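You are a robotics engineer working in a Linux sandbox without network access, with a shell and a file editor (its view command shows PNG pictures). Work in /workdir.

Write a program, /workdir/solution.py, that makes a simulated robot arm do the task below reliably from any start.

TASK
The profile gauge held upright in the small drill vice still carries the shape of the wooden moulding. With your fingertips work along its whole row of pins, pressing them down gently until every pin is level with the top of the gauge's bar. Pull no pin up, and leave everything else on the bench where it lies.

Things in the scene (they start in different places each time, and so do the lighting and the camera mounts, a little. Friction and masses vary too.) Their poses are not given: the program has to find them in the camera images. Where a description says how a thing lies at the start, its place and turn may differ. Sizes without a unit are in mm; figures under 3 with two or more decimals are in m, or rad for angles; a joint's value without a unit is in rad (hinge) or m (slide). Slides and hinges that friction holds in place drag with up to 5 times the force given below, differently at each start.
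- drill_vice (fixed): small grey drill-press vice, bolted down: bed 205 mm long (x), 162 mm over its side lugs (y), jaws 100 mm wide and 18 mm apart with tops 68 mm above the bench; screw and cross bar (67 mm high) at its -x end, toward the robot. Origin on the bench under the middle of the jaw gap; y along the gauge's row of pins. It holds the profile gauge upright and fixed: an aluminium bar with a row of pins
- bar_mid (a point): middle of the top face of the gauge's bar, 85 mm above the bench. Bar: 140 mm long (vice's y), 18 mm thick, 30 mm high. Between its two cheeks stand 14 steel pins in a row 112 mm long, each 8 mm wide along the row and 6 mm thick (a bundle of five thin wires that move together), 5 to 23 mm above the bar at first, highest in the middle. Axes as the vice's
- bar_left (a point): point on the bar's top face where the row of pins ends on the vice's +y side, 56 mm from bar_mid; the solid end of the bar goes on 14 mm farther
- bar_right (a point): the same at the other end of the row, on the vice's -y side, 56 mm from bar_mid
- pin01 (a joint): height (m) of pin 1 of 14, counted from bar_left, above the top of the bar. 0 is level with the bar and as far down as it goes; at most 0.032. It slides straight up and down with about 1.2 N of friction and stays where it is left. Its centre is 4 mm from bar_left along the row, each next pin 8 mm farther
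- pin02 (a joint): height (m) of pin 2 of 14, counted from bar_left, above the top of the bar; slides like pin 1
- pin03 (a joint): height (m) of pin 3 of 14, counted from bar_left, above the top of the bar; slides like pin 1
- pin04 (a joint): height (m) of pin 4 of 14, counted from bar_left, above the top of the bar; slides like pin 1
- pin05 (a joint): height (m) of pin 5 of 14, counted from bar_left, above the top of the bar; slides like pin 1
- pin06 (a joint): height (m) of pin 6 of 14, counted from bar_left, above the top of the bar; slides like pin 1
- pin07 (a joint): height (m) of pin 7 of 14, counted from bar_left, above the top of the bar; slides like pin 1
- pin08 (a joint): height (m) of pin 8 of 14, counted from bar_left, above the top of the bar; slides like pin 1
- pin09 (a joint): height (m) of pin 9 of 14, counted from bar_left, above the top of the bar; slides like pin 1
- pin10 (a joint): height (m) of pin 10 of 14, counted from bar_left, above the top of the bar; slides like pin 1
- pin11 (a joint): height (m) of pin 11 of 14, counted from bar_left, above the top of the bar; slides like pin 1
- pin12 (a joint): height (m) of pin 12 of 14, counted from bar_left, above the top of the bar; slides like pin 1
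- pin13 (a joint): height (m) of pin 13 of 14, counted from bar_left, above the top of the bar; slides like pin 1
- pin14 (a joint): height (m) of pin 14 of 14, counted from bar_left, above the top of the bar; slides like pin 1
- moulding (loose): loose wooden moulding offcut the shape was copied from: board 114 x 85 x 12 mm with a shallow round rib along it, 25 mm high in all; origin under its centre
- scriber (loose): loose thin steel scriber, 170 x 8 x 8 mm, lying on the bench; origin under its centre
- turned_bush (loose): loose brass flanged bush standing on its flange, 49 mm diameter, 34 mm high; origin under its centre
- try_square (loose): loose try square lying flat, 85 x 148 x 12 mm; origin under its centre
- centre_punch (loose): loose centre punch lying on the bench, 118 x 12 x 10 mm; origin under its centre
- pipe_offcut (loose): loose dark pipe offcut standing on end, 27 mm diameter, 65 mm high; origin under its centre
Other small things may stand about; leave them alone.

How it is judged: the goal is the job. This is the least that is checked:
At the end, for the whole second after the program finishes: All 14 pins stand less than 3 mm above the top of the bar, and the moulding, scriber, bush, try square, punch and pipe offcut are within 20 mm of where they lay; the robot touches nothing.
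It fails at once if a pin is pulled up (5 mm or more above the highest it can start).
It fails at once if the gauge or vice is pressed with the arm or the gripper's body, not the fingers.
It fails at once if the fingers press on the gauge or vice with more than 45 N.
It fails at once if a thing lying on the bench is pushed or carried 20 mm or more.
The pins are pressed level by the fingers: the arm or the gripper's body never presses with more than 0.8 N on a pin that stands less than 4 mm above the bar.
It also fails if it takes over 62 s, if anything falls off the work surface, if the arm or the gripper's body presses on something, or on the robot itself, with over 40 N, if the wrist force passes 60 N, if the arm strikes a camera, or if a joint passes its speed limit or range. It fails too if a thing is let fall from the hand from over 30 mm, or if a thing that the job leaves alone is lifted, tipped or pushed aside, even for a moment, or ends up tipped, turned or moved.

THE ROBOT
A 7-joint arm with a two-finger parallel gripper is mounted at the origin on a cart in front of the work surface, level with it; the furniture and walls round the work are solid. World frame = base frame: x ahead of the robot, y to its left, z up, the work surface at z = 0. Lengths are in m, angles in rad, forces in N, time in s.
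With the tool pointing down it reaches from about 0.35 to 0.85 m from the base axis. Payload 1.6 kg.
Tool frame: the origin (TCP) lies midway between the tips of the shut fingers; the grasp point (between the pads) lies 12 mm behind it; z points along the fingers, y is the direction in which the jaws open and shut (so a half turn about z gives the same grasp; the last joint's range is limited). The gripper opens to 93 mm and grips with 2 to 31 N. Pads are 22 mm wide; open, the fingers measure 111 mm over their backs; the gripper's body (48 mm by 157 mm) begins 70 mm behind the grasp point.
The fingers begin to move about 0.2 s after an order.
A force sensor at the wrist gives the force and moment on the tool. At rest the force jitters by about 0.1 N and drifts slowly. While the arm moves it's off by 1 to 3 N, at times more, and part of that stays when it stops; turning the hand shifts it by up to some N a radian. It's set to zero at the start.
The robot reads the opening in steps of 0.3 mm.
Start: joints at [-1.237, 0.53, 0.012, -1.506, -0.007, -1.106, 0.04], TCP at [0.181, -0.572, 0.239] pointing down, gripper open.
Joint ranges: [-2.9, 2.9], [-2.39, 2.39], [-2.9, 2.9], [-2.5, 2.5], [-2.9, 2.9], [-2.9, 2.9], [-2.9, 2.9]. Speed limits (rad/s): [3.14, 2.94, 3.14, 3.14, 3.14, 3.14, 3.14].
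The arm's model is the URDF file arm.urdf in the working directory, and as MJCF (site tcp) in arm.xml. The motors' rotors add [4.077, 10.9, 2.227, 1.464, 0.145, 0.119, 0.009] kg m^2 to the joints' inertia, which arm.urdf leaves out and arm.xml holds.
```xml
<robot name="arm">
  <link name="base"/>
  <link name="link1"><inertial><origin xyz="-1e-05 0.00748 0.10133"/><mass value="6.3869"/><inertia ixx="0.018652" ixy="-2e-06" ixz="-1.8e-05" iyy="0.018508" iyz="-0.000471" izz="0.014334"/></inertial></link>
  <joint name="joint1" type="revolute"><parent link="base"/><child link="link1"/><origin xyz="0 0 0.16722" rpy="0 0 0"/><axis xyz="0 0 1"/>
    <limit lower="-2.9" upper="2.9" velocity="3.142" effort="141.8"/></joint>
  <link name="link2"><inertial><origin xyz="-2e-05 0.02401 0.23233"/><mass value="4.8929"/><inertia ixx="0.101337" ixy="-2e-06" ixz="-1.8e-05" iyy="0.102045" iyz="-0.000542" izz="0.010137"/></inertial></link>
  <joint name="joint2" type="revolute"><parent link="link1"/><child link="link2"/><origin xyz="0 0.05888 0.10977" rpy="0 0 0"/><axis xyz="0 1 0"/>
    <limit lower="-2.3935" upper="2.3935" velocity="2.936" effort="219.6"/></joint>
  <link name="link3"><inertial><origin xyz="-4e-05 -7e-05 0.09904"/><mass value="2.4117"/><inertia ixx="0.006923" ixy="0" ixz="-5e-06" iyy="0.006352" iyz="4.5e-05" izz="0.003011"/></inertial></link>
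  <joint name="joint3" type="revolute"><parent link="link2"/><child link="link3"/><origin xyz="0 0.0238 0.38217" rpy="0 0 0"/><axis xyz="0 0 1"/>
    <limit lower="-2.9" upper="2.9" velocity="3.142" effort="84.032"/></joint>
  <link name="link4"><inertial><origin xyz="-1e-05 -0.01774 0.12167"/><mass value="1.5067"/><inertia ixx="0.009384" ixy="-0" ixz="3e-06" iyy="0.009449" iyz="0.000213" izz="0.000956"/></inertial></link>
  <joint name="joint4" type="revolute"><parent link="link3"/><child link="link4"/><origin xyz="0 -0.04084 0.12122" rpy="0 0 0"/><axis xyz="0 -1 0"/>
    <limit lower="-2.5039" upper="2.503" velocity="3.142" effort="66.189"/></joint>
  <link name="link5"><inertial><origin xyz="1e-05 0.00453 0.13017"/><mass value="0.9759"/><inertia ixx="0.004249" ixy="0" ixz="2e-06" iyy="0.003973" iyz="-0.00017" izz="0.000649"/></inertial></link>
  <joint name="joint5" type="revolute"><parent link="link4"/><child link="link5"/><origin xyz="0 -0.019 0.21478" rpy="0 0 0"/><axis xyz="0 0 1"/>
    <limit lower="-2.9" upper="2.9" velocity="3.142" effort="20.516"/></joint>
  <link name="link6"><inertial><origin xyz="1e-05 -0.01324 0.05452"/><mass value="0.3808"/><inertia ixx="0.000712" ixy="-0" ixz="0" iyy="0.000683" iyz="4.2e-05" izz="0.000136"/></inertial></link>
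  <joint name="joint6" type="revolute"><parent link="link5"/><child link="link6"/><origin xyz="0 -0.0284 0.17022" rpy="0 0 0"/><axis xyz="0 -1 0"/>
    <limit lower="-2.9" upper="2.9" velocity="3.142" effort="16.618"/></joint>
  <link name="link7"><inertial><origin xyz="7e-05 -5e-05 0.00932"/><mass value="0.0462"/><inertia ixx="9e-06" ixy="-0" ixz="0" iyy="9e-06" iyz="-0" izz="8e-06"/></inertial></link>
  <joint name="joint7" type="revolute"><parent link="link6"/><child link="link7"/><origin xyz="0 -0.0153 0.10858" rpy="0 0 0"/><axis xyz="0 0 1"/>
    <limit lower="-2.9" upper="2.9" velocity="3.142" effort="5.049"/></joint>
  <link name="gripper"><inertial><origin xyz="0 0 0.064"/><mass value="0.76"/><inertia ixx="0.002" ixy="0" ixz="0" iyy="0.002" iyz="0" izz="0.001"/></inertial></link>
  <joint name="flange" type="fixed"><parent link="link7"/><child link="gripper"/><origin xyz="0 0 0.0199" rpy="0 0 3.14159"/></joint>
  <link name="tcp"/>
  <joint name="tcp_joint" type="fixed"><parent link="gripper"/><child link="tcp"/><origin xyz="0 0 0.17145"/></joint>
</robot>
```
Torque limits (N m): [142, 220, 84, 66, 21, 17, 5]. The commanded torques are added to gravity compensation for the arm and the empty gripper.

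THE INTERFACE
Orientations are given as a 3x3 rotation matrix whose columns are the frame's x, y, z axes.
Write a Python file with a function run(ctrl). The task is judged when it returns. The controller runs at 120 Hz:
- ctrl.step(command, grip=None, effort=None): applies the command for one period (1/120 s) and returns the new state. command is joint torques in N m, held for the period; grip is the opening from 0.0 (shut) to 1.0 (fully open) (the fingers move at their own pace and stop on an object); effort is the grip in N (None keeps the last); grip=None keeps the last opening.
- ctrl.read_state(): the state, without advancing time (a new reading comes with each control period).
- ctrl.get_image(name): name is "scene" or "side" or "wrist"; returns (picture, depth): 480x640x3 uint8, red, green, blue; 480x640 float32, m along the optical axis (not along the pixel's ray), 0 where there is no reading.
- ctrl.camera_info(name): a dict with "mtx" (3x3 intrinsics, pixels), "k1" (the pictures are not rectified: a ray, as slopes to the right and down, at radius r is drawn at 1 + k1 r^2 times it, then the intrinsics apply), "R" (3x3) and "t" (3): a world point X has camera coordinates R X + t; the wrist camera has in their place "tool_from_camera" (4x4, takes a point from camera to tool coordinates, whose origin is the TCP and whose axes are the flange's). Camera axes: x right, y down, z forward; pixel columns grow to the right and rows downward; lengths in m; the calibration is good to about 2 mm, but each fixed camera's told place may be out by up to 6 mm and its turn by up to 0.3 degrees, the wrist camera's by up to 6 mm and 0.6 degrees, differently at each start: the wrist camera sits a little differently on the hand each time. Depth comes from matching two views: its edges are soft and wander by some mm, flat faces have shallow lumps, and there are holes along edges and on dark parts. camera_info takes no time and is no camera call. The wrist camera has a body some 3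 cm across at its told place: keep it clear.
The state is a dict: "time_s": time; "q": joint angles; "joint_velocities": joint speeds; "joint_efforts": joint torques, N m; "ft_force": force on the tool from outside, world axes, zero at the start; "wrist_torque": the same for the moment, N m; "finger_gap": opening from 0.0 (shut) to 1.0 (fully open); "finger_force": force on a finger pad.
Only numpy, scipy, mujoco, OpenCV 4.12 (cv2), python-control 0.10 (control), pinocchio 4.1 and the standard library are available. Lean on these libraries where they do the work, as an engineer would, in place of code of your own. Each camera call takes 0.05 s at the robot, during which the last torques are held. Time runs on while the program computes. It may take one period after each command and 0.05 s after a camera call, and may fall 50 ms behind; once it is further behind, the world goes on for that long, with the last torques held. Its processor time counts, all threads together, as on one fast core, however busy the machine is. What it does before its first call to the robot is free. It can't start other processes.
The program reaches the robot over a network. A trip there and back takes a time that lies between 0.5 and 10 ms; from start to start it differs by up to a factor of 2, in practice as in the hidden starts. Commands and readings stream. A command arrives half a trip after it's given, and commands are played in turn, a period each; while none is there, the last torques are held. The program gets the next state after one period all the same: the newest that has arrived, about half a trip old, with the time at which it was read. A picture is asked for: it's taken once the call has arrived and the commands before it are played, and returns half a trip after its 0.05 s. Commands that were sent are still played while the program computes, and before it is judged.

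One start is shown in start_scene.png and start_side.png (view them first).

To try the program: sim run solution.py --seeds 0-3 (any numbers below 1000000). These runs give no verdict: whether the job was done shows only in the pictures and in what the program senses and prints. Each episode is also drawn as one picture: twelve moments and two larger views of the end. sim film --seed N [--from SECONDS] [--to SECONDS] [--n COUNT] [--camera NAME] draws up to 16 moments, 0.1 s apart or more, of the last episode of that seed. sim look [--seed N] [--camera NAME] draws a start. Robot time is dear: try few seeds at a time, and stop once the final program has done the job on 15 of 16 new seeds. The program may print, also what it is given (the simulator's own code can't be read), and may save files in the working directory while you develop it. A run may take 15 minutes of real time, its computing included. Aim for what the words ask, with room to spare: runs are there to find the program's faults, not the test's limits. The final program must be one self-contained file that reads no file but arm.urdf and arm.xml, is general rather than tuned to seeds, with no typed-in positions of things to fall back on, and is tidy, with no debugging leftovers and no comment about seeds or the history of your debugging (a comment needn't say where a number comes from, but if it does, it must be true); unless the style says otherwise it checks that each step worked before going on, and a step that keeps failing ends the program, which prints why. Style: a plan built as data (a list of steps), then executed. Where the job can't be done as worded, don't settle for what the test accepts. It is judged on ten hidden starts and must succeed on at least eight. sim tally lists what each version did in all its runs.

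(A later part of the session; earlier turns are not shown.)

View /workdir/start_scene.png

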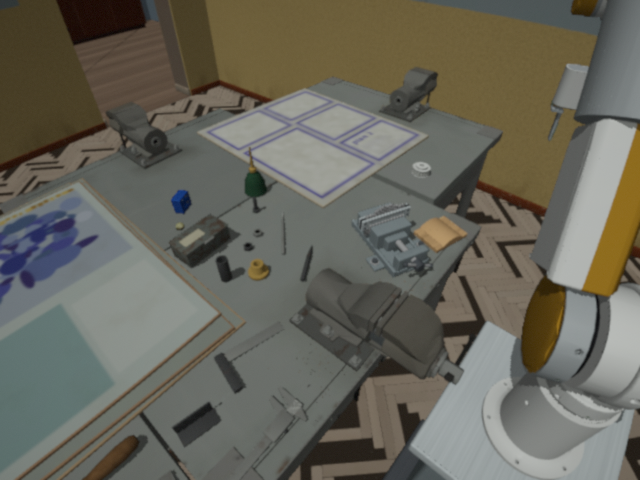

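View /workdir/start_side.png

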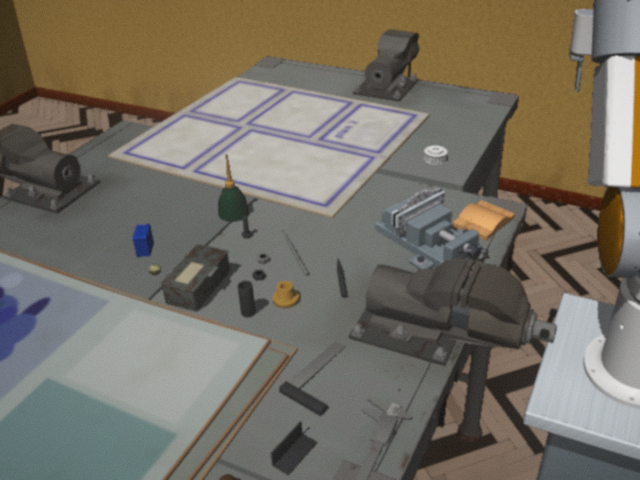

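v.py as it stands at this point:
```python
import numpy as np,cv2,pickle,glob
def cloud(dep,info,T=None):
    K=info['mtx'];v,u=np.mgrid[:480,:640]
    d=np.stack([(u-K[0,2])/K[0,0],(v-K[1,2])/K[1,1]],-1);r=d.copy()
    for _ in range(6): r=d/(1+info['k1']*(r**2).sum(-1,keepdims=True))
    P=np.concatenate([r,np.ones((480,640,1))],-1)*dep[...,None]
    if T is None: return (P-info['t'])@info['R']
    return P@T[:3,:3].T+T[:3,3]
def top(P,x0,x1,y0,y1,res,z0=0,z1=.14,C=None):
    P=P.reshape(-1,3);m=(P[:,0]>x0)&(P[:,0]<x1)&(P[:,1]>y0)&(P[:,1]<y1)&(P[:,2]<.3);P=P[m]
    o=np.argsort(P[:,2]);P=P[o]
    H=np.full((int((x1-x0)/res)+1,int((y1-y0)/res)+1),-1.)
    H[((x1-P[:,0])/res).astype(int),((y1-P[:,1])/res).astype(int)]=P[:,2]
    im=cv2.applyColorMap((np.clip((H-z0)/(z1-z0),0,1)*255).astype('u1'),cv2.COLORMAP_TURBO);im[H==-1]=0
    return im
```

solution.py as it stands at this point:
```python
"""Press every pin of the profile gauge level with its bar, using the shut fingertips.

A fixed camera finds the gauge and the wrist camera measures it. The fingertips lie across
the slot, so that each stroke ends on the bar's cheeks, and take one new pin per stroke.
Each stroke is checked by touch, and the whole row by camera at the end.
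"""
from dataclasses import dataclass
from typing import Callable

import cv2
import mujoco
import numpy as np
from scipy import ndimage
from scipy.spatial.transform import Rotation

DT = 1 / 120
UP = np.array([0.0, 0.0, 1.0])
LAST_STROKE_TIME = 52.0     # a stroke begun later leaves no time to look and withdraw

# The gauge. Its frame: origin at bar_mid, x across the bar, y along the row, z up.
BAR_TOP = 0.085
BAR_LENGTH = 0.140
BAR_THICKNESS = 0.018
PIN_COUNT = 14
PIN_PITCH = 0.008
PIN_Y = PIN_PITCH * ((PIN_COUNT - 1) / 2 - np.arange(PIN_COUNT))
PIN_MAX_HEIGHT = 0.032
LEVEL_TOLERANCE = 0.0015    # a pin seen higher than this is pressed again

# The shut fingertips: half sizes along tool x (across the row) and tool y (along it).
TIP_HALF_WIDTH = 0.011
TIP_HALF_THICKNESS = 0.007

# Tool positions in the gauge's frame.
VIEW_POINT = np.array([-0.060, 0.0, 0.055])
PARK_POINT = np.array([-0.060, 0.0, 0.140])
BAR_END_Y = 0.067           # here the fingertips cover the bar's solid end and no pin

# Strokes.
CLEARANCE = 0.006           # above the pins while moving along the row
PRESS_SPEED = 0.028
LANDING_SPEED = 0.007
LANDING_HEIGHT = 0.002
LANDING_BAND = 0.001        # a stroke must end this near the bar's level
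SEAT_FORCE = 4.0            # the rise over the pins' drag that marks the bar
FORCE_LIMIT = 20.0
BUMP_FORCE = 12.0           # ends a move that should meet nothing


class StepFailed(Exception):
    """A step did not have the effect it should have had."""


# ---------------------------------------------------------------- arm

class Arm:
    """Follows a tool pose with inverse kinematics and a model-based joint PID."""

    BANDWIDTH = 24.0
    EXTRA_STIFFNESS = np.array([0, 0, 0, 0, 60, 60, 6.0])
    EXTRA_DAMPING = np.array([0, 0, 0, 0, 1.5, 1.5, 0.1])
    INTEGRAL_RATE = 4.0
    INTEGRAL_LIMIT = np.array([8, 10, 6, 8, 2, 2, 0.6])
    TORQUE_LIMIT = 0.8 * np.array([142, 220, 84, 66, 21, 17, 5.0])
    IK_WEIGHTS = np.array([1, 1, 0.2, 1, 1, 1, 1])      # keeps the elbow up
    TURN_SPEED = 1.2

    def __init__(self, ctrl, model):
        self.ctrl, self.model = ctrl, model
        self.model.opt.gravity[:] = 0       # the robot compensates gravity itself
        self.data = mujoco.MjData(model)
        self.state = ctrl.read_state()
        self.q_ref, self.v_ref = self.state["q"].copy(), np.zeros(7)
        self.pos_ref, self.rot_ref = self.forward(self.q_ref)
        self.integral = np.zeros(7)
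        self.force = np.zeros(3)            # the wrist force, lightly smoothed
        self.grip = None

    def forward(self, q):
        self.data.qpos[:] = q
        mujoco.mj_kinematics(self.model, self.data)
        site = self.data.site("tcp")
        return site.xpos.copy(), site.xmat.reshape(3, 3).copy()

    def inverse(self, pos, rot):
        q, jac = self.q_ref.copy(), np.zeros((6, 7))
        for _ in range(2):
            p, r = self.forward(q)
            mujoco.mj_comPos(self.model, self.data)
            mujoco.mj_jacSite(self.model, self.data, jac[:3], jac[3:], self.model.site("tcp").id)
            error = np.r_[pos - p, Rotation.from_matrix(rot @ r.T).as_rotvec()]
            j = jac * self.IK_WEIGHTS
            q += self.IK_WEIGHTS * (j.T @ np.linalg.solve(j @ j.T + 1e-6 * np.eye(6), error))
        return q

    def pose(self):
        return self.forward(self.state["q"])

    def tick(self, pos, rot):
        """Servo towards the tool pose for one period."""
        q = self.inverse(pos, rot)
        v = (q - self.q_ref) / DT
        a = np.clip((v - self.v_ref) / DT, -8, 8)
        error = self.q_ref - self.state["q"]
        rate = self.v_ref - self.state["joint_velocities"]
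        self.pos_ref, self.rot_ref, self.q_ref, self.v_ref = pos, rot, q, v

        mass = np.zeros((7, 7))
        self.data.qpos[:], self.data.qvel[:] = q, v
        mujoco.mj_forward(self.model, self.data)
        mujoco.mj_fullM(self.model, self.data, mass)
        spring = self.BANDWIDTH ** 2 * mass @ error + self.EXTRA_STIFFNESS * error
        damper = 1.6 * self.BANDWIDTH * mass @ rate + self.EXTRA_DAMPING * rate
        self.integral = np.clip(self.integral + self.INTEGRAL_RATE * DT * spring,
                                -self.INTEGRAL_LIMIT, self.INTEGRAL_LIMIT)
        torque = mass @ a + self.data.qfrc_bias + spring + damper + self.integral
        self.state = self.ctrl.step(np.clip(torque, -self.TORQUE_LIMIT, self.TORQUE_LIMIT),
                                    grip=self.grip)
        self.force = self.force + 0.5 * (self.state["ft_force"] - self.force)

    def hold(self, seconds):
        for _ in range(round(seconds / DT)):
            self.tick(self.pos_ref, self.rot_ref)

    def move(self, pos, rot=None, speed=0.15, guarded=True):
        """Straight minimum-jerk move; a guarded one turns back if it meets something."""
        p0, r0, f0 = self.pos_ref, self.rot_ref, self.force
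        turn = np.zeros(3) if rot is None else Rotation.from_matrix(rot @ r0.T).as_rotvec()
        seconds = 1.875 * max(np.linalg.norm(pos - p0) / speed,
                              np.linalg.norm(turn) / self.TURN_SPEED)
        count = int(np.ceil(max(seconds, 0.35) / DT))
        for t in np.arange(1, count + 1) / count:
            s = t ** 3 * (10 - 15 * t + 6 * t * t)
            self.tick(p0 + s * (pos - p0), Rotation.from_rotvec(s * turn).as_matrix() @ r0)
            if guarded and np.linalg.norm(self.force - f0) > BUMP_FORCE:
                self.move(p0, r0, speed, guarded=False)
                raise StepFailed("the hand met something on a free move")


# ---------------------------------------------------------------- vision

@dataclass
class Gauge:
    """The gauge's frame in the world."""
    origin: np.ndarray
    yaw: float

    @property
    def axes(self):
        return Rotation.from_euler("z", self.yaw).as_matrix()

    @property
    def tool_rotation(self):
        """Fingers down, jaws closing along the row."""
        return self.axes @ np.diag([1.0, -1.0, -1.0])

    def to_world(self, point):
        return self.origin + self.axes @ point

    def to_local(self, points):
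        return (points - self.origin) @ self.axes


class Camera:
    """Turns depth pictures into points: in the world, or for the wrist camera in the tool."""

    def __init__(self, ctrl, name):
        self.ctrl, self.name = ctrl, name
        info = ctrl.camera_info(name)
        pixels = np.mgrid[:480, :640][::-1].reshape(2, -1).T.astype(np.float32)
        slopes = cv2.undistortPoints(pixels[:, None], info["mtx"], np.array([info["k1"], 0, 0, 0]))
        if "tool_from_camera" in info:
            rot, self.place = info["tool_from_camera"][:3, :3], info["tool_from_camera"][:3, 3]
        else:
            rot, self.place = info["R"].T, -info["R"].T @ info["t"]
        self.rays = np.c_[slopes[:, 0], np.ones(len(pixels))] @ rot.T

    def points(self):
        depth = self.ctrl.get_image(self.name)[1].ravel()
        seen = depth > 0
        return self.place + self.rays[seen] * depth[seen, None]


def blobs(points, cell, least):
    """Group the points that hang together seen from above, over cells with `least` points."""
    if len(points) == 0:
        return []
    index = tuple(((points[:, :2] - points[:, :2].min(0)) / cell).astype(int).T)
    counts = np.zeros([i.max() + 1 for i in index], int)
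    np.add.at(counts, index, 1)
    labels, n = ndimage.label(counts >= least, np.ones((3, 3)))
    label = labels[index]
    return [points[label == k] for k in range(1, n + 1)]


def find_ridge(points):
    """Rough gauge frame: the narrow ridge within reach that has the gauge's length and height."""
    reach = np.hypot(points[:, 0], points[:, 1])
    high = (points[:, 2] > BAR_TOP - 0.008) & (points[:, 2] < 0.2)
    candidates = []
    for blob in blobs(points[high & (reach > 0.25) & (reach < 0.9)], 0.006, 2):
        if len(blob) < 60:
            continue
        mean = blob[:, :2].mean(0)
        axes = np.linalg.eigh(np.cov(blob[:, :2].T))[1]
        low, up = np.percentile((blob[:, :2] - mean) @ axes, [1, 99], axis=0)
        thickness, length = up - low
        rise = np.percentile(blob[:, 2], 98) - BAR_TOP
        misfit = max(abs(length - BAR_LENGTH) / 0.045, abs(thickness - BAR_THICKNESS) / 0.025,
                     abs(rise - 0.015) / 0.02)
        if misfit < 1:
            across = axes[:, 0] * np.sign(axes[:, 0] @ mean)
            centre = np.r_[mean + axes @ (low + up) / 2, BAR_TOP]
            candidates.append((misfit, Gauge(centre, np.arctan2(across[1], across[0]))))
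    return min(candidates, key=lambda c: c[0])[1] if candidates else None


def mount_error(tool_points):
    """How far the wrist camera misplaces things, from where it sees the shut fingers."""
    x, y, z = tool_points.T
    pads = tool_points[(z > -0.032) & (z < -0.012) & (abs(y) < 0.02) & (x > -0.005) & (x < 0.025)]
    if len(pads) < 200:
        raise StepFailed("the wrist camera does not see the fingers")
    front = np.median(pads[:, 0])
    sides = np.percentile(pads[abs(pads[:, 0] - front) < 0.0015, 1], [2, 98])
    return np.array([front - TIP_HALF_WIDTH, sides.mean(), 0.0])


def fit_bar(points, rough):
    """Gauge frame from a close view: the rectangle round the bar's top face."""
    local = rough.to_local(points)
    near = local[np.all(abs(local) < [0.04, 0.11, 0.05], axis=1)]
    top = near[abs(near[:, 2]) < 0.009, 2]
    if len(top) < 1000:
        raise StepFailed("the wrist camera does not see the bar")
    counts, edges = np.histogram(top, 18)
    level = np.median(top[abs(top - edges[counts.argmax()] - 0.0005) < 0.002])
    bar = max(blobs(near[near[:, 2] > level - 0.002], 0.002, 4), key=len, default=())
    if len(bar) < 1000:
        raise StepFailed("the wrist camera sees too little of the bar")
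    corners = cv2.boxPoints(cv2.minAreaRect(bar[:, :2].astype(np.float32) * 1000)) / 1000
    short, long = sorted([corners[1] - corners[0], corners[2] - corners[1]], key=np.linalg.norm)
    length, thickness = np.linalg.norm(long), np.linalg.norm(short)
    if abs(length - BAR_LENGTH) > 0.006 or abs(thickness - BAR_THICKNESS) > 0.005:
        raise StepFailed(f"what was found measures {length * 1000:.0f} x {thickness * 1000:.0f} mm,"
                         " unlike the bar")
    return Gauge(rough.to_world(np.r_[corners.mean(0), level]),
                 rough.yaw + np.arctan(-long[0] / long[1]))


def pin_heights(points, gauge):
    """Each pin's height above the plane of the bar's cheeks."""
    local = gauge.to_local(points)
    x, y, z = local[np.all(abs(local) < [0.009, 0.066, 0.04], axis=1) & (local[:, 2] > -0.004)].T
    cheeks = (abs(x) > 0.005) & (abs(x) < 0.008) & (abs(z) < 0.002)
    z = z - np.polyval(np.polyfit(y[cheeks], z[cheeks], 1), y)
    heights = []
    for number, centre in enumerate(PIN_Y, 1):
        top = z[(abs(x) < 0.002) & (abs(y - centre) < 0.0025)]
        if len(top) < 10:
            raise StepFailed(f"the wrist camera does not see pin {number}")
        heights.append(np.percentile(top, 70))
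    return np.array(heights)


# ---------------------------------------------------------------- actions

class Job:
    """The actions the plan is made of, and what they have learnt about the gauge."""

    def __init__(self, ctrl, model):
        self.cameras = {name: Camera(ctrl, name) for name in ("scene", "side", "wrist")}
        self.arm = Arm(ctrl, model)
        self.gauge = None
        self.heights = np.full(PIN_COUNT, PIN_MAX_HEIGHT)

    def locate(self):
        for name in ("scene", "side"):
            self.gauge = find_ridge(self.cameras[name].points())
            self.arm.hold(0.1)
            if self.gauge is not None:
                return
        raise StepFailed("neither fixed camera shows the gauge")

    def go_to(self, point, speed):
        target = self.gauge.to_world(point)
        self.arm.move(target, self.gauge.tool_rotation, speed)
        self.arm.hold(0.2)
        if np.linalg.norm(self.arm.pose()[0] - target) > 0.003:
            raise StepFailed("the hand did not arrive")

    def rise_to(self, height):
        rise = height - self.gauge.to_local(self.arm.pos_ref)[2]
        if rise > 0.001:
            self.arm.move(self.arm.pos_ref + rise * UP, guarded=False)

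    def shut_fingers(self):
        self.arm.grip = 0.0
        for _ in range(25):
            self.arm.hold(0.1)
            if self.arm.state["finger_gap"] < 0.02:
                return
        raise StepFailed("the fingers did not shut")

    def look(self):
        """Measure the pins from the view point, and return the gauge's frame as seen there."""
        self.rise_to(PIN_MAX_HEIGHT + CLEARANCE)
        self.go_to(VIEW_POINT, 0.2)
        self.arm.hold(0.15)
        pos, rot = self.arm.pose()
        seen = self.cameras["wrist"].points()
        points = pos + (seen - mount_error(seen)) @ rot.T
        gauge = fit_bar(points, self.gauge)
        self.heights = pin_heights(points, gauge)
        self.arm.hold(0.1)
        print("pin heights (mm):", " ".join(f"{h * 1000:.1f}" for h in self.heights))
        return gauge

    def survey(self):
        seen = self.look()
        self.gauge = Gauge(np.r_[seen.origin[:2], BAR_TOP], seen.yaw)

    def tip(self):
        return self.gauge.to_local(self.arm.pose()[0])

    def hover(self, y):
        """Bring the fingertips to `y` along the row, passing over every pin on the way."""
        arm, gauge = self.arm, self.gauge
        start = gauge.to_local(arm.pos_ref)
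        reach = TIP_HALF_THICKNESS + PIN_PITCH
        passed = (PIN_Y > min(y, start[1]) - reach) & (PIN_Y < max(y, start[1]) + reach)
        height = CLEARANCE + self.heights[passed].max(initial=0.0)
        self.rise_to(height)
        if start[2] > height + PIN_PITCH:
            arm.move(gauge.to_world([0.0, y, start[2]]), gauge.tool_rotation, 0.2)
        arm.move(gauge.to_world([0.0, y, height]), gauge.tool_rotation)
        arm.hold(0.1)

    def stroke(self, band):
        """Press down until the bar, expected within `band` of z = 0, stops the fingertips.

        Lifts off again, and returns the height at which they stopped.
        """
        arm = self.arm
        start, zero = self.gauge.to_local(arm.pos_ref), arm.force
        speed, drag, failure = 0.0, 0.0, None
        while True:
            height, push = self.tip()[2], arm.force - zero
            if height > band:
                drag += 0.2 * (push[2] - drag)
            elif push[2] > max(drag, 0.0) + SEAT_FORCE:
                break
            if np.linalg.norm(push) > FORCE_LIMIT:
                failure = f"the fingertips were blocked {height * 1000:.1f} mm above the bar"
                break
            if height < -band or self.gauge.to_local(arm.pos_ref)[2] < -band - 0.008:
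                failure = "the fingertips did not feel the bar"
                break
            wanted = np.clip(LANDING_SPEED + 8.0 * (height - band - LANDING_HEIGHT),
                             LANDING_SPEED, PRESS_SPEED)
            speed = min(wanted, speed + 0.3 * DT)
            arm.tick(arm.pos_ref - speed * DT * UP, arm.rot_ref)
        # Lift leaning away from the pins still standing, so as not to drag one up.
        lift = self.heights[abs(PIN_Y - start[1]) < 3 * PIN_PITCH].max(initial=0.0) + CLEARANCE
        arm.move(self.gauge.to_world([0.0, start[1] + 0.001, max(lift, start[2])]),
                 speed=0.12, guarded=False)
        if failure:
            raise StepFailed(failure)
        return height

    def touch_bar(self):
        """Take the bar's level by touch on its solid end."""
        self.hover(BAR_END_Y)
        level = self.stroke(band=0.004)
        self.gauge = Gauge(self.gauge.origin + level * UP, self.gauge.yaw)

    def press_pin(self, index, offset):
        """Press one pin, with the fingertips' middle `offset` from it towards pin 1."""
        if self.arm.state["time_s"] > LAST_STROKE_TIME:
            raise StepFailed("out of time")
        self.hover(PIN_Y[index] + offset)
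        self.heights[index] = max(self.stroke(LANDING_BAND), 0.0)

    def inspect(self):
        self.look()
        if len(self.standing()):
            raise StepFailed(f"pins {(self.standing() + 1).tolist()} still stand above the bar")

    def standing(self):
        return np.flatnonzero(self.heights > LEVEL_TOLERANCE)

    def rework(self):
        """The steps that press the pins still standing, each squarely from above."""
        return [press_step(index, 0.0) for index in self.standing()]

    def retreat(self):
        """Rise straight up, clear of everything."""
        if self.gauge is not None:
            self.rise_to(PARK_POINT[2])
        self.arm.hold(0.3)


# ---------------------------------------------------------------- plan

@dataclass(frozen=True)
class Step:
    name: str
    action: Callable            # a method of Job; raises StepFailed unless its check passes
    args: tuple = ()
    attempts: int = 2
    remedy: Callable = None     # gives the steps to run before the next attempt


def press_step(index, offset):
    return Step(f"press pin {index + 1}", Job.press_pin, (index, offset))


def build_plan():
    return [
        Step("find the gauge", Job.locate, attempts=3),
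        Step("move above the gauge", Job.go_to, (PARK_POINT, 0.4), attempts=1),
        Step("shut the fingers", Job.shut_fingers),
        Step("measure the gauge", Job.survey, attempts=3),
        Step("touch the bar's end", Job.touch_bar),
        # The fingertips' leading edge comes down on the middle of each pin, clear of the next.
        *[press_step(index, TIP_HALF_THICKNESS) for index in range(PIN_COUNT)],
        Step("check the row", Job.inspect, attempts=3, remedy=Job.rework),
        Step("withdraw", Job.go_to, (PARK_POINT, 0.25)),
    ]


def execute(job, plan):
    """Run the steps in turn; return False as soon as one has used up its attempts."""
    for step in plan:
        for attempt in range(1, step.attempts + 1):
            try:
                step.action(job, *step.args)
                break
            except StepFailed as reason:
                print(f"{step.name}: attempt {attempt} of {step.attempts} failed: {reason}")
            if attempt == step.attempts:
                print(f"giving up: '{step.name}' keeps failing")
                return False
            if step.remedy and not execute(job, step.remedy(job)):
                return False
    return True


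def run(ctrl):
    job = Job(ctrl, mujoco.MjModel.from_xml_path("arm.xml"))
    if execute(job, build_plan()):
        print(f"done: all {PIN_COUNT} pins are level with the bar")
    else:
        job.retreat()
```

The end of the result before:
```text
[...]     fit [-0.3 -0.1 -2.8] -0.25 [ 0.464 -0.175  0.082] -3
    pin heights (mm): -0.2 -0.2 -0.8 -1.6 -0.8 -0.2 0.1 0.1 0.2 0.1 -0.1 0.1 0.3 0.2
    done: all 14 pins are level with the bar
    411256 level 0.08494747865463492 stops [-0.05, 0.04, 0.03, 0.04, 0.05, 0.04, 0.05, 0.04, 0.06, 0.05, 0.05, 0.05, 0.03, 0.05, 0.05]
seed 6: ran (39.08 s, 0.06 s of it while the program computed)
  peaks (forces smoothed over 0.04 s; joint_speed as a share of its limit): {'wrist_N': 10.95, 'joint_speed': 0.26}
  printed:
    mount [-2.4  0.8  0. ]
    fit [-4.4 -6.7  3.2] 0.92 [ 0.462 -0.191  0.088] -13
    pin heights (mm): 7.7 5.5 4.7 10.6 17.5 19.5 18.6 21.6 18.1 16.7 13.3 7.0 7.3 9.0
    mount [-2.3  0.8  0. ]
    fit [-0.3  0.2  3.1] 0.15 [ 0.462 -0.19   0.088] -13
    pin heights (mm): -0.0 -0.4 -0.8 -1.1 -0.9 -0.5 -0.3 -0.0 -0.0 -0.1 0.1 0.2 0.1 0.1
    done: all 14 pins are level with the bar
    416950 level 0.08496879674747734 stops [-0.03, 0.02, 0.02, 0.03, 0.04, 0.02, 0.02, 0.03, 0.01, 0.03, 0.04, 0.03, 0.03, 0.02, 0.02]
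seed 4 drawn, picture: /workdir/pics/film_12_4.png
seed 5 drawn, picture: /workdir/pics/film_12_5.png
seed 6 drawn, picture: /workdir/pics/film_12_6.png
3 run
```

```bash
cd /workdir; python3 - <<'E'
s=open('solution.py').read()
def rep(a,b):
    global s
    assert s.count(a)==1,a
    s=s.replace(a,b)
rep('''    top = near[abs(near[:, 2]) < 0.009, 2]
    if len(top) < 1000:
        raise StepFailed("the wrist camera does not see the bar")
    counts, edges = np.histogram(top, 18)
    level = np.median(top[abs(top - edges[counts.argmax()] - 0.0005) < 0.002])
''','''    bench = points[(abs(points[:, 2]) < 0.012) & (np.linalg.norm(local, axis=1) < 0.17), 2]
    if len(bench) < 1000:
        raise StepFailed("the wrist camera does not see the bench")
    top = near[abs(near[:, 2] - np.median(bench)) < 0.004, 2]
    if len(top) < 1000:
        raise StepFailed("the wrist camera does not see the bar")
    level = np.median(top)
''')
rep("heights.append(np.percentile(top, 70))","heights.append(np.percentile(top, 90))      # the wires' tops, not the gaps between")
open('solution.py','w').write(s)
E
python3 - <<'E'
from v import *
import solution as S
np.set_printoptions(precision=1,suppress=True,linewidth=160)
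for f in sorted(glob.glob('d/run*')):
    o=pickle.load(open(f,'rb'))
    for p,c,y in o['pts']:
        g=S.fit_bar(p,S.Gauge(c,y));print((g.origin-o['o'])*1e3,S.pin_heights(p,g)*1e3)
E
```

```text
[-0.   0.  -0.6] [ 7.4  7.6  8.8 13.7 16.5 21.2 20.8 21.3 18.2 15.8 12.7  9.5  8.9  9.2]
[-0.  -0.5 -0.8] [ 0.4  0.1  0.2  0.3 -0.4  0.1  0.7  0.2  0.5  0.5  0.7  0.6  0.6  0.7]
[-0.   0.   1.5] [ 6.   9.4  6.7 10.9 17.9 20.  20.5 21.7 18.1 18.2 13.3  7.   8.8  9.7]
[-0.   0.1  1.3] [ 0.7  0.3  0.5 -1.1  0.1 19.4 20.7  4.7  0.8  0.5  0.6  0.3  0.6  9.7]
[-0.2 -0.1  1.3] [ 0.3  0.2  0.5 -0.7  0.3  0.4  0.5  0.3  0.9  0.6  0.6  0.5  0.6  0.7]
Traceback (most recent call last):
  File "<stdin>", line 7, in <module>
  File "/workdir/solution.py", line 247, in fit_bar
    raise StepFailed(f"what was found measures {length * 1000:.0f} x {thickness * 1000:.0f} mm,"
solution.StepFailed: what was found measures 113 x 8 mm, unlike the bar
```

```bash
cd /workdir; python3 - <<'E'
s=open('solution.py').read()
def rep(a,b):
    global s
    assert s.count(a)==1,a
    s=s.replace(a,b)
rep('''    bench = points[(abs(points[:, 2]) < 0.012) & (np.linalg.norm(local, axis=1) < 0.17), 2]
    if len(bench) < 1000:
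        raise StepFailed("the wrist camera does not see the bench")
    top = near[abs(near[:, 2] - np.median(bench)) < 0.004, 2]
''','''    # The broad jaw tops tell at what height this camera sees the bar.
    jaws = near[abs(near[:, 2] + JAW_DROP) < 0.011, 2]
    if len(jaws) < 1000:
        raise StepFailed("the wrist camera does not see the vice's jaws")
    top = near[abs(near[:, 2] - np.median(jaws) - JAW_DROP) < 0.003, 2]
''')
rep("BAR_LENGTH = 0.140\n","JAW_DROP = 0.017            # the vice's jaw tops lie this far below the bar's top\nBAR_LENGTH = 0.140\n")
rep("top, 90)","top, 85)")
open('solution.py','w').write(s)
E
python3 - <<'E'
from v import *
import solution as S
np.set_printoptions(precision=1,suppress=True,linewidth=160)
for f in sorted(glob.glob('d/run*')):
    o=pickle.load(open(f,'rb'))
    for p,c,y in o['pts']:
        g=S.fit_bar(p,S.Gauge(c,y));print((g.origin-o['o'])*1e3,S.pin_heights(p,g)*1e3)
        for dz in (-.009,.009):
            g2=S.fit_bar(p+[0,0,dz-(g.origin[2]-.085)],S.Gauge(c+[.006,-.008,0],y+.06)); e=(g2.origin-g.origin)[:2]*1e3
            if abs(e).max()>.3: print('   shift',dz,e)
E
```

```text
[-0.   0.  -0.7] [ 7.1  7.4  8.6 13.5 16.3 20.9 20.5 21.2 18.1 15.6 12.4  9.4  8.7  9.2]
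[-0.  -0.5 -0.9] [ 0.3 -0.1 -0.   0.1 -0.6 -0.   0.5  0.2  0.4  0.4  0.6  0.5  0.5  0.5]
[-0.  -0.1  1.3] [ 5.8  9.2  6.5 10.2 17.7 19.8 20.5 21.6 17.9 18.  13.   6.8  8.5  9.6]
[-0.   0.1  1.2] [ 0.5  0.1  0.2 -1.4 -0.1 19.2 20.6  1.6  0.4  0.3  0.4  0.1  0.4  9.6]
[-0.2 -0.1  1.2] [ 0.2  0.   0.4 -1.4  0.   0.1  0.4  0.1  0.7  0.5  0.5  0.4  0.5  0.6]
[-0.2 -0.4 -5.4] [ 8.8  9.2  8.3 10.9 16.6 19.2 20.7 22.  19.  16.1 13.5  8.4  9.5  8.2]
[ 0.1 -0.2 -5.5] [ 0.3  0.3  0.1 -0.5 -0.1  0.1  0.2  0.6  0.4  0.3  0.2  0.6  0.5  0.3]
[-0.   0.1  0.5] [ 8.7  6.6  7.1 13.2 18.1 19.7 20.6 19.8 18.1 18.8 13.5  6.7  8.3  8.8]
[-0.3  0.   0.4] [ 0.   0.5  0.   0.1 -0.2  0.2  0.4  0.3  0.2  0.2  0.6  0.7  0.5  0.5]
[-0.  -0.2 -2.9] [ 8.   6.8  9.2 10.5 17.1 20.7 19.6 22.  20.8 15.4 13.9  6.4  7.9  7.7]
[-0.3 -0.1 -3. ] [ 0.2  0.1 -0.2 -1.1 -0.4  0.1  0.6  0.5  0.6  0.4  0.3  0.4  0.6  0.6]
[-0.  -0.1  3. ] [ 8.1  5.9  5.8 11.9 17.9 19.7 19.1 22.1 18.5 17.2 13.7  7.4  7.6  9.4]
[-0.3  0.2  2.8] [ 0.4  0.1 -0.3 -0.3 -0.3 -0.1  0.2  0.3  0.3  0.2  0.5  0.6  0.4  0.4]
```

```bash
cd /workdir; sim run solution.py --seeds 100-107
```

```text
seed 100: ran (39.67 s, 0.05 s of it while the program computed)
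  peaks (forces smoothed over 0.04 s; joint_speed as a share of its limit): {'wrist_N': 10.11, 'joint_speed': 0.26}
  printed:
    pin heights (mm): 9.7 9.4 7.2 12.0 17.1 19.9 21.2 20.1 19.0 15.9 14.0 6.7 7.2 8.5
    pin heights (mm): 0.4 0.3 0.3 -0.2 -2.6 -0.3 0.4 0.2 0.6 0.2 0.6 0.7 0.7 0.5
    done: all 14 pins are level with the bar
seed 101: ran (39.88 s, 0.06 s of it while the program computed)
  peaks (forces smoothed over 0.04 s; joint_speed as a share of its limit): {'wrist_N': 10.98, 'joint_speed': 0.25}
  printed:
    pin heights (mm): 7.7 6.9 5.2 11.3 18.1 20.6 21.1 20.3 21.0 18.4 12.7 8.1 9.5 9.1
    pin heights (mm): 0.4 0.3 -0.2 -0.4 0.1 0.3 0.3 0.3 0.3 0.4 0.6 0.3 0.6 0.2
    done: all 14 pins are level with the bar
seed 102: ran (39.38 s, 0.05 s of it while the program computed)
  peaks (forces smoothed over 0.04 s; joint_speed as a share of its limit): {'wrist_N': 9.38, 'joint_speed': 0.25}
  printed:
    pin heights (mm): 9.0 6.2 7.5 9.9 16.8 19.6 19.2 19.2 19.6 17.3 13.6 9.7 9.8 7.3
    pin heights (mm): 0.2 0.2 -0.1 -0.4 0.1 0.1 -0.1 0.5 0.5 0.5 0.4 0.5 0.7 0.5
    done: all 14 pins are level with the bar
seed 103: ran (38.91 s, 0.06 s of it while the program computed)
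  peaks (forces smoothed over 0.04 s; joint_speed as a share of its limit): {'wrist_N': 9.61, 'joint_speed': 0.25}
  printed:
    pin heights (mm): 6.7 6.1 8.7 9.6 15.3 18.7 19.0 18.9 18.1 15.6 14.0 7.3 7.0 7.9
    pin heights (mm): 0.6 0.5 0.3 -0.7 -1.0 0.2 -0.1 0.1 0.3 0.6 0.5 0.6 0.7 0.6
    done: all 14 pins are level with the bar
seed 104: ran (40.01 s, 0.07 s of it while the program computed)
  peaks (forces smoothed over 0.04 s; joint_speed as a share of its limit): {'wrist_N': 9.56, 'joint_speed': 0.26}
  printed:
    pin heights (mm): 8.0 6.8 8.1 10.0 18.4 19.1 19.3 20.4 20.1 18.5 14.8 8.9 7.4 7.1
    pin heights (mm): 0.3 0.2 0.2 0.1 -0.1 -0.1 -0.1 0.2 0.3 0.5 0.6 0.4 0.4 0.5
    done: all 14 pins are level with the bar
seed 105: ran (39.36 s)
  peaks (forces smoothed over 0.04 s; joint_speed as a share of its limit): {'wrist_N': 9.88, 'joint_speed': 0.25}
  printed:
    pin heights (mm): 8.6 7.9 8.1 10.9 15.9 18.1 21.2 20.1 19.0 17.4 12.7 8.4 8.2 7.9
    pin heights (mm): 0.2 -0.0 0.4 -1.2 -0.7 0.3 0.4 0.3 0.4 0.4 0.4 0.6 0.5 0.5
    done: all 14 pins are level with the bar
seed 106: ran (39.35 s, 0.05 s of it while the program computed)
  peaks (forces smoothed over 0.04 s; joint_speed as a share of its limit): {'wrist_N': 9.64, 'joint_speed': 0.25}
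  printed:
    pin heights (mm): 6.3 6.5 6.7 9.5 15.1 17.3 21.1 20.3 20.9 15.9 13.3 9.5 6.9 7.1
    pin heights (mm): 0.3 0.1 -0.1 -1.7 -0.4 -0.0 -0.2 0.1 -0.0 0.6 0.8 0.5 0.6 0.6
    done: all 14 pins are level with the bar
seed 107: ran (39.43 s, 0.06 s of it while the program computed)
  peaks (forces smoothed over 0.04 s; joint_speed as a share of its limit): {'wrist_N': 10.02, 'joint_speed': 0.25}
  printed:
    pin heights (mm): 6.9 9.1 7.5 10.4 17.2 20.5 21.8 19.1 18.6 17.3 12.1 7.6 6.6 6.4
    pin heights (mm): 0.1 -0.2 0.1 -0.2 -1.2 -0.1 0.3 0.2 0.4 0.3 0.6 0.5 0.5 0.5
    done: all 14 pins are level with the bar
seed 100 drawn, picture: /workdir/pics/film_20_100.png
seed 101 drawn, picture: /workdir/pics/film_20_101.png
seed 102 drawn, picture: /workdir/pics/film_20_102.png
seed 103 drawn, picture: /workdir/pics/film_20_103.png
seed 104 drawn, picture: /workdir/pics/film_20_104.png
seed 105 drawn, picture: /workdir/pics/film_20_105.png
seed 106 drawn, picture: /workdir/pics/film_20_106.png
seed 107 drawn, picture: /workdir/pics/film_20_107.png
8 run
```

```bash
cd /workdir; sim run solution.py --seeds 108-115; python3 -c "
import cv2,numpy as np,glob
I=[cv2.imread(sorted(glob.glob(f'pics/film_*_{s}.png'))[-1]) for s in range(100,116)]
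T=[np.hstack([i[740:960,190:470],i[790:1010,740:1020]]) for i in I]
cv2.imwrite('m.png',np.vstack([np.hstack(T[k:k+4]) for k in range(0,16,4)]))"; sim tally
```

View /workdir/m.png

```text
seed 108: ran (39.88 s, 0.06 s of it while the program computed)
  peaks (forces smoothed over 0.04 s; joint_speed as a share of its limit): {'wrist_N': 10.51, 'joint_speed': 0.25}
  printed:
    pin heights (mm): 6.0 8.2 5.6 13.8 15.4 19.9 21.1 21.6 19.8 16.4 14.6 7.4 7.4 6.7
    pin heights (mm): 0.3 0.1 -0.1 0.2 -0.2 -0.2 0.2 0.3 0.2 0.4 0.6 0.5 0.5 0.4
    done: all 14 pins are level with the bar
seed 109: ran (39.6 s, 0.06 s of it while the program computed)
  peaks (forces smoothed over 0.04 s; joint_speed as a share of its limit): {'wrist_N': 10.75, 'joint_speed': 0.25}
  printed:
    pin heights (mm): 7.5 5.6 7.1 13.6 18.6 17.8 19.7 22.1 20.4 18.3 12.9 7.0 7.9 7.4
    pin heights (mm): 0.3 0.2 0.6 -3.3 -0.4 -0.2 0.1 0.4 0.5 0.5 0.7 0.6 0.4 0.7
    done: all 14 pins are level with the bar
seed 110: ran (39.63 s, 0.06 s of it while the program computed)
  peaks (forces smoothed over 0.04 s; joint_speed as a share of its limit): {'wrist_N': 10.33, 'joint_speed': 0.26}
  printed:
    pin heights (mm): 6.2 8.3 7.9 11.4 17.2 19.3 21.7 22.0 18.4 16.5 12.6 9.6 9.2 6.7
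    pin heights (mm): 0.4 0.3 0.3 -1.3 -1.2 0.4 0.1 0.2 0.4 0.6 0.6 0.7 0.4 0.7
    done: all 14 pins are level with the bar
seed 111: ran (39.48 s, 0.05 s of it while the program computed)
  peaks (forces smoothed over 0.04 s; joint_speed as a share of its limit): {'wrist_N': 11.4, 'joint_speed': 0.26}
  printed:
    pin heights (mm): 8.9 7.6 8.7 11.9 17.2 20.7 19.2 19.3 18.6 17.1 14.8 7.0 8.8 6.9
    pin heights (mm): 0.2 0.0 0.2 0.1 0.1 0.3 0.3 0.3 0.3 0.6 0.4 0.4 0.2 0.4
    done: all 14 pins are level with the bar
seed 112: ran (39.38 s, 0.06 s of it while the program computed)
  peaks (forces smoothed over 0.04 s; joint_speed as a share of its limit): {'wrist_N': 10.47, 'joint_speed': 0.27}
  printed:
    pin heights (mm): 6.4 6.7 6.2 12.7 15.4 17.1 20.2 20.7 19.3 17.7 14.0 8.2 7.4 6.2
    pin heights (mm): 0.3 0.1 0.0 -0.1 -0.7 -0.4 0.4 0.3 0.6 0.4 0.5 0.6 0.6 0.5
    done: all 14 pins are level with the bar
seed 113: ran (39.96 s, 0.07 s of it while the program computed)
  peaks (forces smoothed over 0.04 s; joint_speed as a share of its limit): {'wrist_N': 9.57, 'joint_speed': 0.26}
  printed:
    pin heights (mm): 8.8 6.2 9.0 12.7 15.8 18.2 20.7 21.6 19.7 19.0 14.3 6.7 9.0 8.4
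    pin heights (mm): 0.4 0.2 -0.3 -0.4 -0.3 -0.3 0.2 0.4 0.3 0.4 0.4 0.6 0.6 0.6
    done: all 14 pins are level with the bar
seed 114: ran (39.18 s)
  peaks (forces smoothed over 0.04 s; joint_speed as a share of its limit): {'wrist_N': 9.7, 'joint_speed': 0.26}
  printed:
    pin heights (mm): 7.6 8.5 6.1 11.6 15.9 18.6 20.9 19.2 18.1 18.4 15.2 7.1 8.9 7.4
    pin heights (mm): 0.5 0.1 0.6 -0.7 0.1 -0.2 0.0 0.1 0.4 0.6 0.4 0.5 0.4 0.2
    done: all 14 pins are level with the bar
seed 115: ran (39.82 s, 0.06 s of it while the program computed)
  peaks (forces smoothed over 0.04 s; joint_speed as a share of its limit): {'wrist_N': 11.02, 'joint_speed': 0.22}
  printed:
    pin heights (mm): 6.7 7.4 9.0 11.8 17.2 16.9 18.8 20.8 17.7 18.6 12.6 7.9 6.8 8.8
    pin heights (mm): 0.2 0.0 -0.2 -0.3 -0.3 -0.3 0.1 0.2 0.5 0.5 0.5 0.5 0.3 0.4
    done: all 14 pins are level with the bar
seed 108 drawn, picture: /workdir/pics/film_28_108.png
seed 109 drawn, picture: /workdir/pics/film_28_109.png
seed 110 drawn, picture: /workdir/pics/film_28_110.png
seed 111 drawn, picture: /workdir/pics/film_28_111.png
seed 112 drawn, picture: /workdir/pics/film_28_112.png
seed 113 drawn, picture: /workdir/pics/film_28_113.png
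seed 114 drawn, picture: /workdir/pics/film_28_114.png
seed 115 drawn, picture: /workdir/pics/film_28_115.png
8 run
version 1, snap.py: 4 runs, on seeds 1-4; peak wrist force 0 N, highest fall 0 mm, largest shift of a thing to be left alone 0 mm
version 2, ex1.py: 2 runs, on seeds 1-2; peak wrist force 2 N, highest fall 0 mm, largest shift of a thing to be left alone 0 mm
version 3, dbg.py: 2 runs, on seeds 1-2; peak wrist force 10 N, highest fall 0 mm, largest shift of a thing to be left alone 0 mm
version 4, dbg2.py: 1 runs, on seeds 3; peak wrist force 15 N, highest fall 0 mm, largest shift of a thing to be left alone 0 mm
version 5, dbg.py: 3 runs, on seeds 4-6; peak wrist force 11 N, highest fall 0 mm, largest shift of a thing to be left alone 0 mm
version 6, solution.py as it stands: 16 runs, on seeds 100-115; peak wrist force 11 N, highest fall 0 mm, largest shift of a thing to be left alone 0 mm
```

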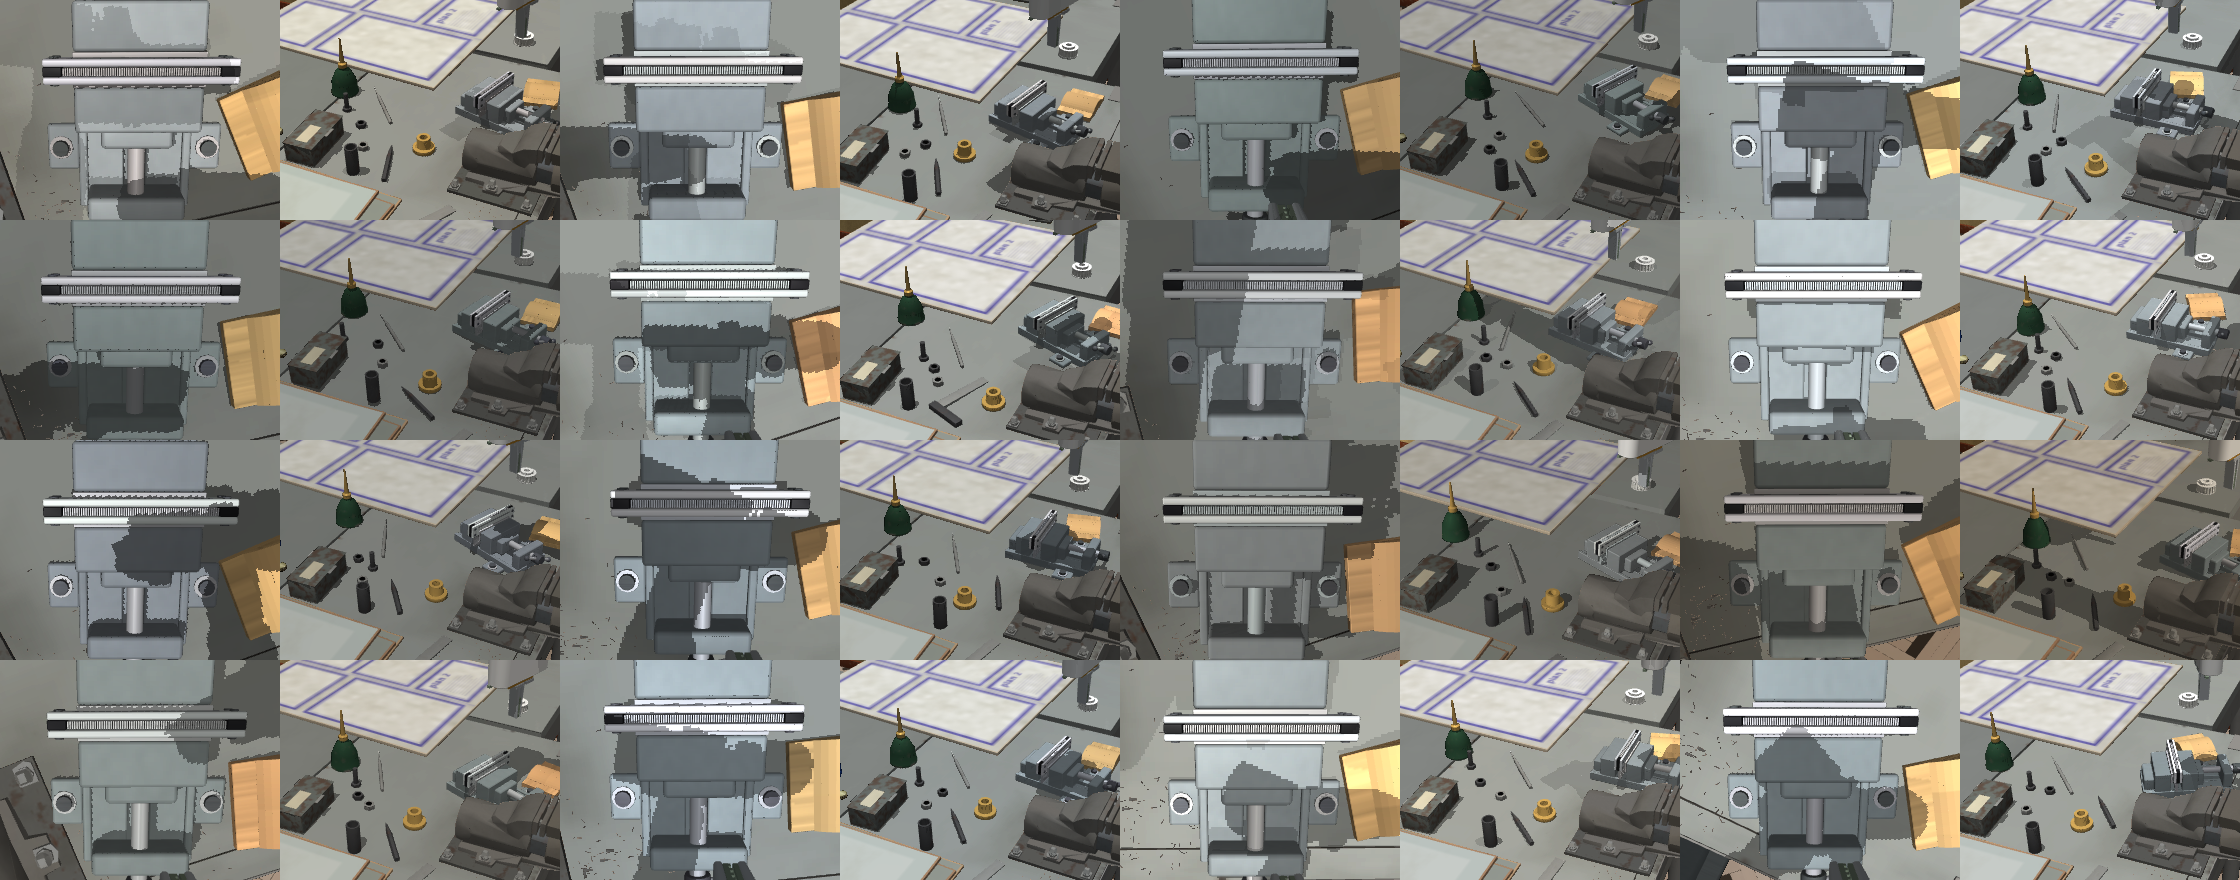

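```bash
cd /workdir; mkdir -p scratch; mv a1.py base.py dbg*.py ex1.py plot.py snap.py v.py m*.png d scratch/; rm -rf __pycache__; grep -n -i -E "seed|debug|pickle|open\(" solution.py; sed -n '275,460p' solution.py; ls
```

```text
    def __init__(self, ctrl, model):
        self.cameras = {name: Camera(ctrl, name) for name in ("scene", "side", "wrist")}
        self.arm = Arm(ctrl, model)
        self.gauge = None
        self.heights = np.full(PIN_COUNT, PIN_MAX_HEIGHT)

    def locate(self):
        for name in ("scene", "side"):
            self.gauge = find_ridge(self.cameras[name].points())
            self.arm.hold(0.1)
            if self.gauge is not None:
                return
        raise StepFailed("neither fixed camera shows the gauge")

    def go_to(self, point, speed):
        target = self.gauge.to_world(point)
        self.arm.move(target, self.gauge.tool_rotation, speed)
        self.arm.hold(0.2)
        if np.linalg.norm(self.arm.pose()[0] - target) > 0.003:
            raise StepFailed("the hand did not arrive")

    def rise_to(self, height):
        rise = height - self.gauge.to_local(self.arm.pos_ref)[2]
        if rise > 0.001:
            self.arm.move(self.arm.pos_ref + rise * UP, guarded=False)

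    def shut_fingers(self):
        self.arm.grip = 0.0
        for _ in range(25):
            self.arm.hold(0.1)
            if self.arm.state["finger_gap"] < 0.02:
                return
        raise StepFailed("the fingers did not shut")

    def look(self):
        """Measure the pins from the view point, and return the gauge's frame as seen there."""
        self.rise_to(PIN_MAX_HEIGHT + CLEARANCE)
        self.go_to(VIEW_POINT, 0.2)
        self.arm.hold(0.15)
        pos, rot = self.arm.pose()
        seen = self.cameras["wrist"].points()
        points = pos + (seen - mount_error(seen)) @ rot.T
        gauge = fit_bar(points, self.gauge)
        self.heights = pin_heights(points, gauge)
        self.arm.hold(0.1)
        print("pin heights (mm):", " ".join(f"{h * 1000:.1f}" for h in self.heights))
        return gauge

    def survey(self):
        seen = self.look()
        self.gauge = Gauge(np.r_[seen.origin[:2], BAR_TOP], seen.yaw)

    def tip(self):
        return self.gauge.to_local(self.arm.pose()[0])

    def hover(self, y):
        """Bring the fingertips to `y` along the row, passing over every pin on the way."""
        arm, gauge = self.arm, self.gauge
        start = gauge.to_local(arm.pos_ref)
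        reach = TIP_HALF_THICKNESS + PIN_PITCH
        passed = (PIN_Y > min(y, start[1]) - reach) & (PIN_Y < max(y, start[1]) + reach)
        height = CLEARANCE + self.heights[passed].max(initial=0.0)
        self.rise_to(height)
        if start[2] > height + PIN_PITCH:
            arm.move(gauge.to_world([0.0, y, start[2]]), gauge.tool_rotation, 0.2)
        arm.move(gauge.to_world([0.0, y, height]), gauge.tool_rotation)
        arm.hold(0.1)

    def stroke(self, band):
        """Press down until the bar, expected within `band` of z = 0, stops the fingertips.

        Lifts off again, and returns the height at which they stopped.
        """
        arm = self.arm
        start, zero = self.gauge.to_local(arm.pos_ref), arm.force
        speed, drag, failure = 0.0, 0.0, None
        while True:
            height, push = self.tip()[2], arm.force - zero
            if height > band:
                drag += 0.2 * (push[2] - drag)
            elif push[2] > max(drag, 0.0) + SEAT_FORCE:
                break
            if np.linalg.norm(push) > FORCE_LIMIT:
                failure = f"the fingertips were blocked {height * 1000:.1f} mm above the bar"
                break
            if height < -band or self.gauge.to_local(arm.pos_ref)[2] < -band - 0.008:
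                failure = "the fingertips did not feel the bar"
                break
            wanted = np.clip(LANDING_SPEED + 8.0 * (height - band - LANDING_HEIGHT),
                             LANDING_SPEED, PRESS_SPEED)
            speed = min(wanted, speed + 0.3 * DT)
            arm.tick(arm.pos_ref - speed * DT * UP, arm.rot_ref)
        # Lift leaning away from the pins still standing, so as not to drag one up.
        lift = self.heights[abs(PIN_Y - start[1]) < 3 * PIN_PITCH].max(initial=0.0) + CLEARANCE
        arm.move(self.gauge.to_world([0.0, start[1] + 0.001, max(lift, start[2])]),
                 speed=0.12, guarded=False)
        if failure:
            raise StepFailed(failure)
        return height

    def touch_bar(self):
        """Take the bar's level by touch on its solid end."""
        self.hover(BAR_END_Y)
        level = self.stroke(band=0.004)
        self.gauge = Gauge(self.gauge.origin + level * UP, self.gauge.yaw)

    def press_pin(self, index, offset):
        """Press one pin, with the fingertips' middle `offset` from it towards pin 1."""
        if self.arm.state["time_s"] > LAST_STROKE_TIME:
            raise StepFailed("out of time")
        self.hover(PIN_Y[index] + offset)
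        self.heights[index] = max(self.stroke(LANDING_BAND), 0.0)

    def inspect(self):
        self.look()
        if len(self.standing()):
            raise StepFailed(f"pins {(self.standing() + 1).tolist()} still stand above the bar")

    def standing(self):
        return np.flatnonzero(self.heights > LEVEL_TOLERANCE)

    def rework(self):
        """The steps that press the pins still standing, each squarely from above."""
        return [press_step(index, 0.0) for index in self.standing()]

    def retreat(self):
        """Rise straight up, clear of everything."""
        if self.gauge is not None:
            self.rise_to(PARK_POINT[2])
        self.arm.hold(0.3)


# ---------------------------------------------------------------- plan

@dataclass(frozen=True)
class Step:
    name: str
    action: Callable            # a method of Job; raises StepFailed unless its check passes
    args: tuple = ()
    attempts: int = 2
    remedy: Callable = None     # gives the steps to run before the next attempt


def press_step(index, offset):
    return Step(f"press pin {index + 1}", Job.press_pin, (index, offset))


def build_plan():
    return [
        Step("find the gauge", Job.locate, attempts=3),
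        Step("move above the gauge", Job.go_to, (PARK_POINT, 0.4), attempts=1),
        Step("shut the fingers", Job.shut_fingers),
        Step("measure the gauge", Job.survey, attempts=3),
        Step("touch the bar's end", Job.touch_bar),
        # The fingertips' leading edge comes down on the middle of each pin, clear of the next.
        *[press_step(index, TIP_HALF_THICKNESS) for index in range(PIN_COUNT)],
        Step("check the row", Job.inspect, attempts=3, remedy=Job.rework),
        Step("withdraw", Job.go_to, (PARK_POINT, 0.25)),
    ]


def execute(job, plan):
    """Run the steps in turn; return False as soon as one has used up its attempts."""
    for step in plan:
        for attempt in range(1, step.attempts + 1):
            try:
                step.action(job, *step.args)
                break
            except StepFailed as reason:
                print(f"{step.name}: attempt {attempt} of {step.attempts} failed: {reason}")
            if attempt == step.attempts:
                print(f"giving up: '{step.name}' keeps failing")
                return False
            if step.remedy and not execute(job, step.remedy(job)):
                return False
    return True


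def run(ctrl):
    job = Job(ctrl, mujoco.MjModel.from_xml_path("arm.xml"))
    if execute(job, build_plan()):
        print(f"done: all {PIN_COUNT} pins are level with the bar")
    else:
        job.retreat()
arm.urdf
arm.xml
pics
scratch
solution.py
start_scene.png
start_side.png
```

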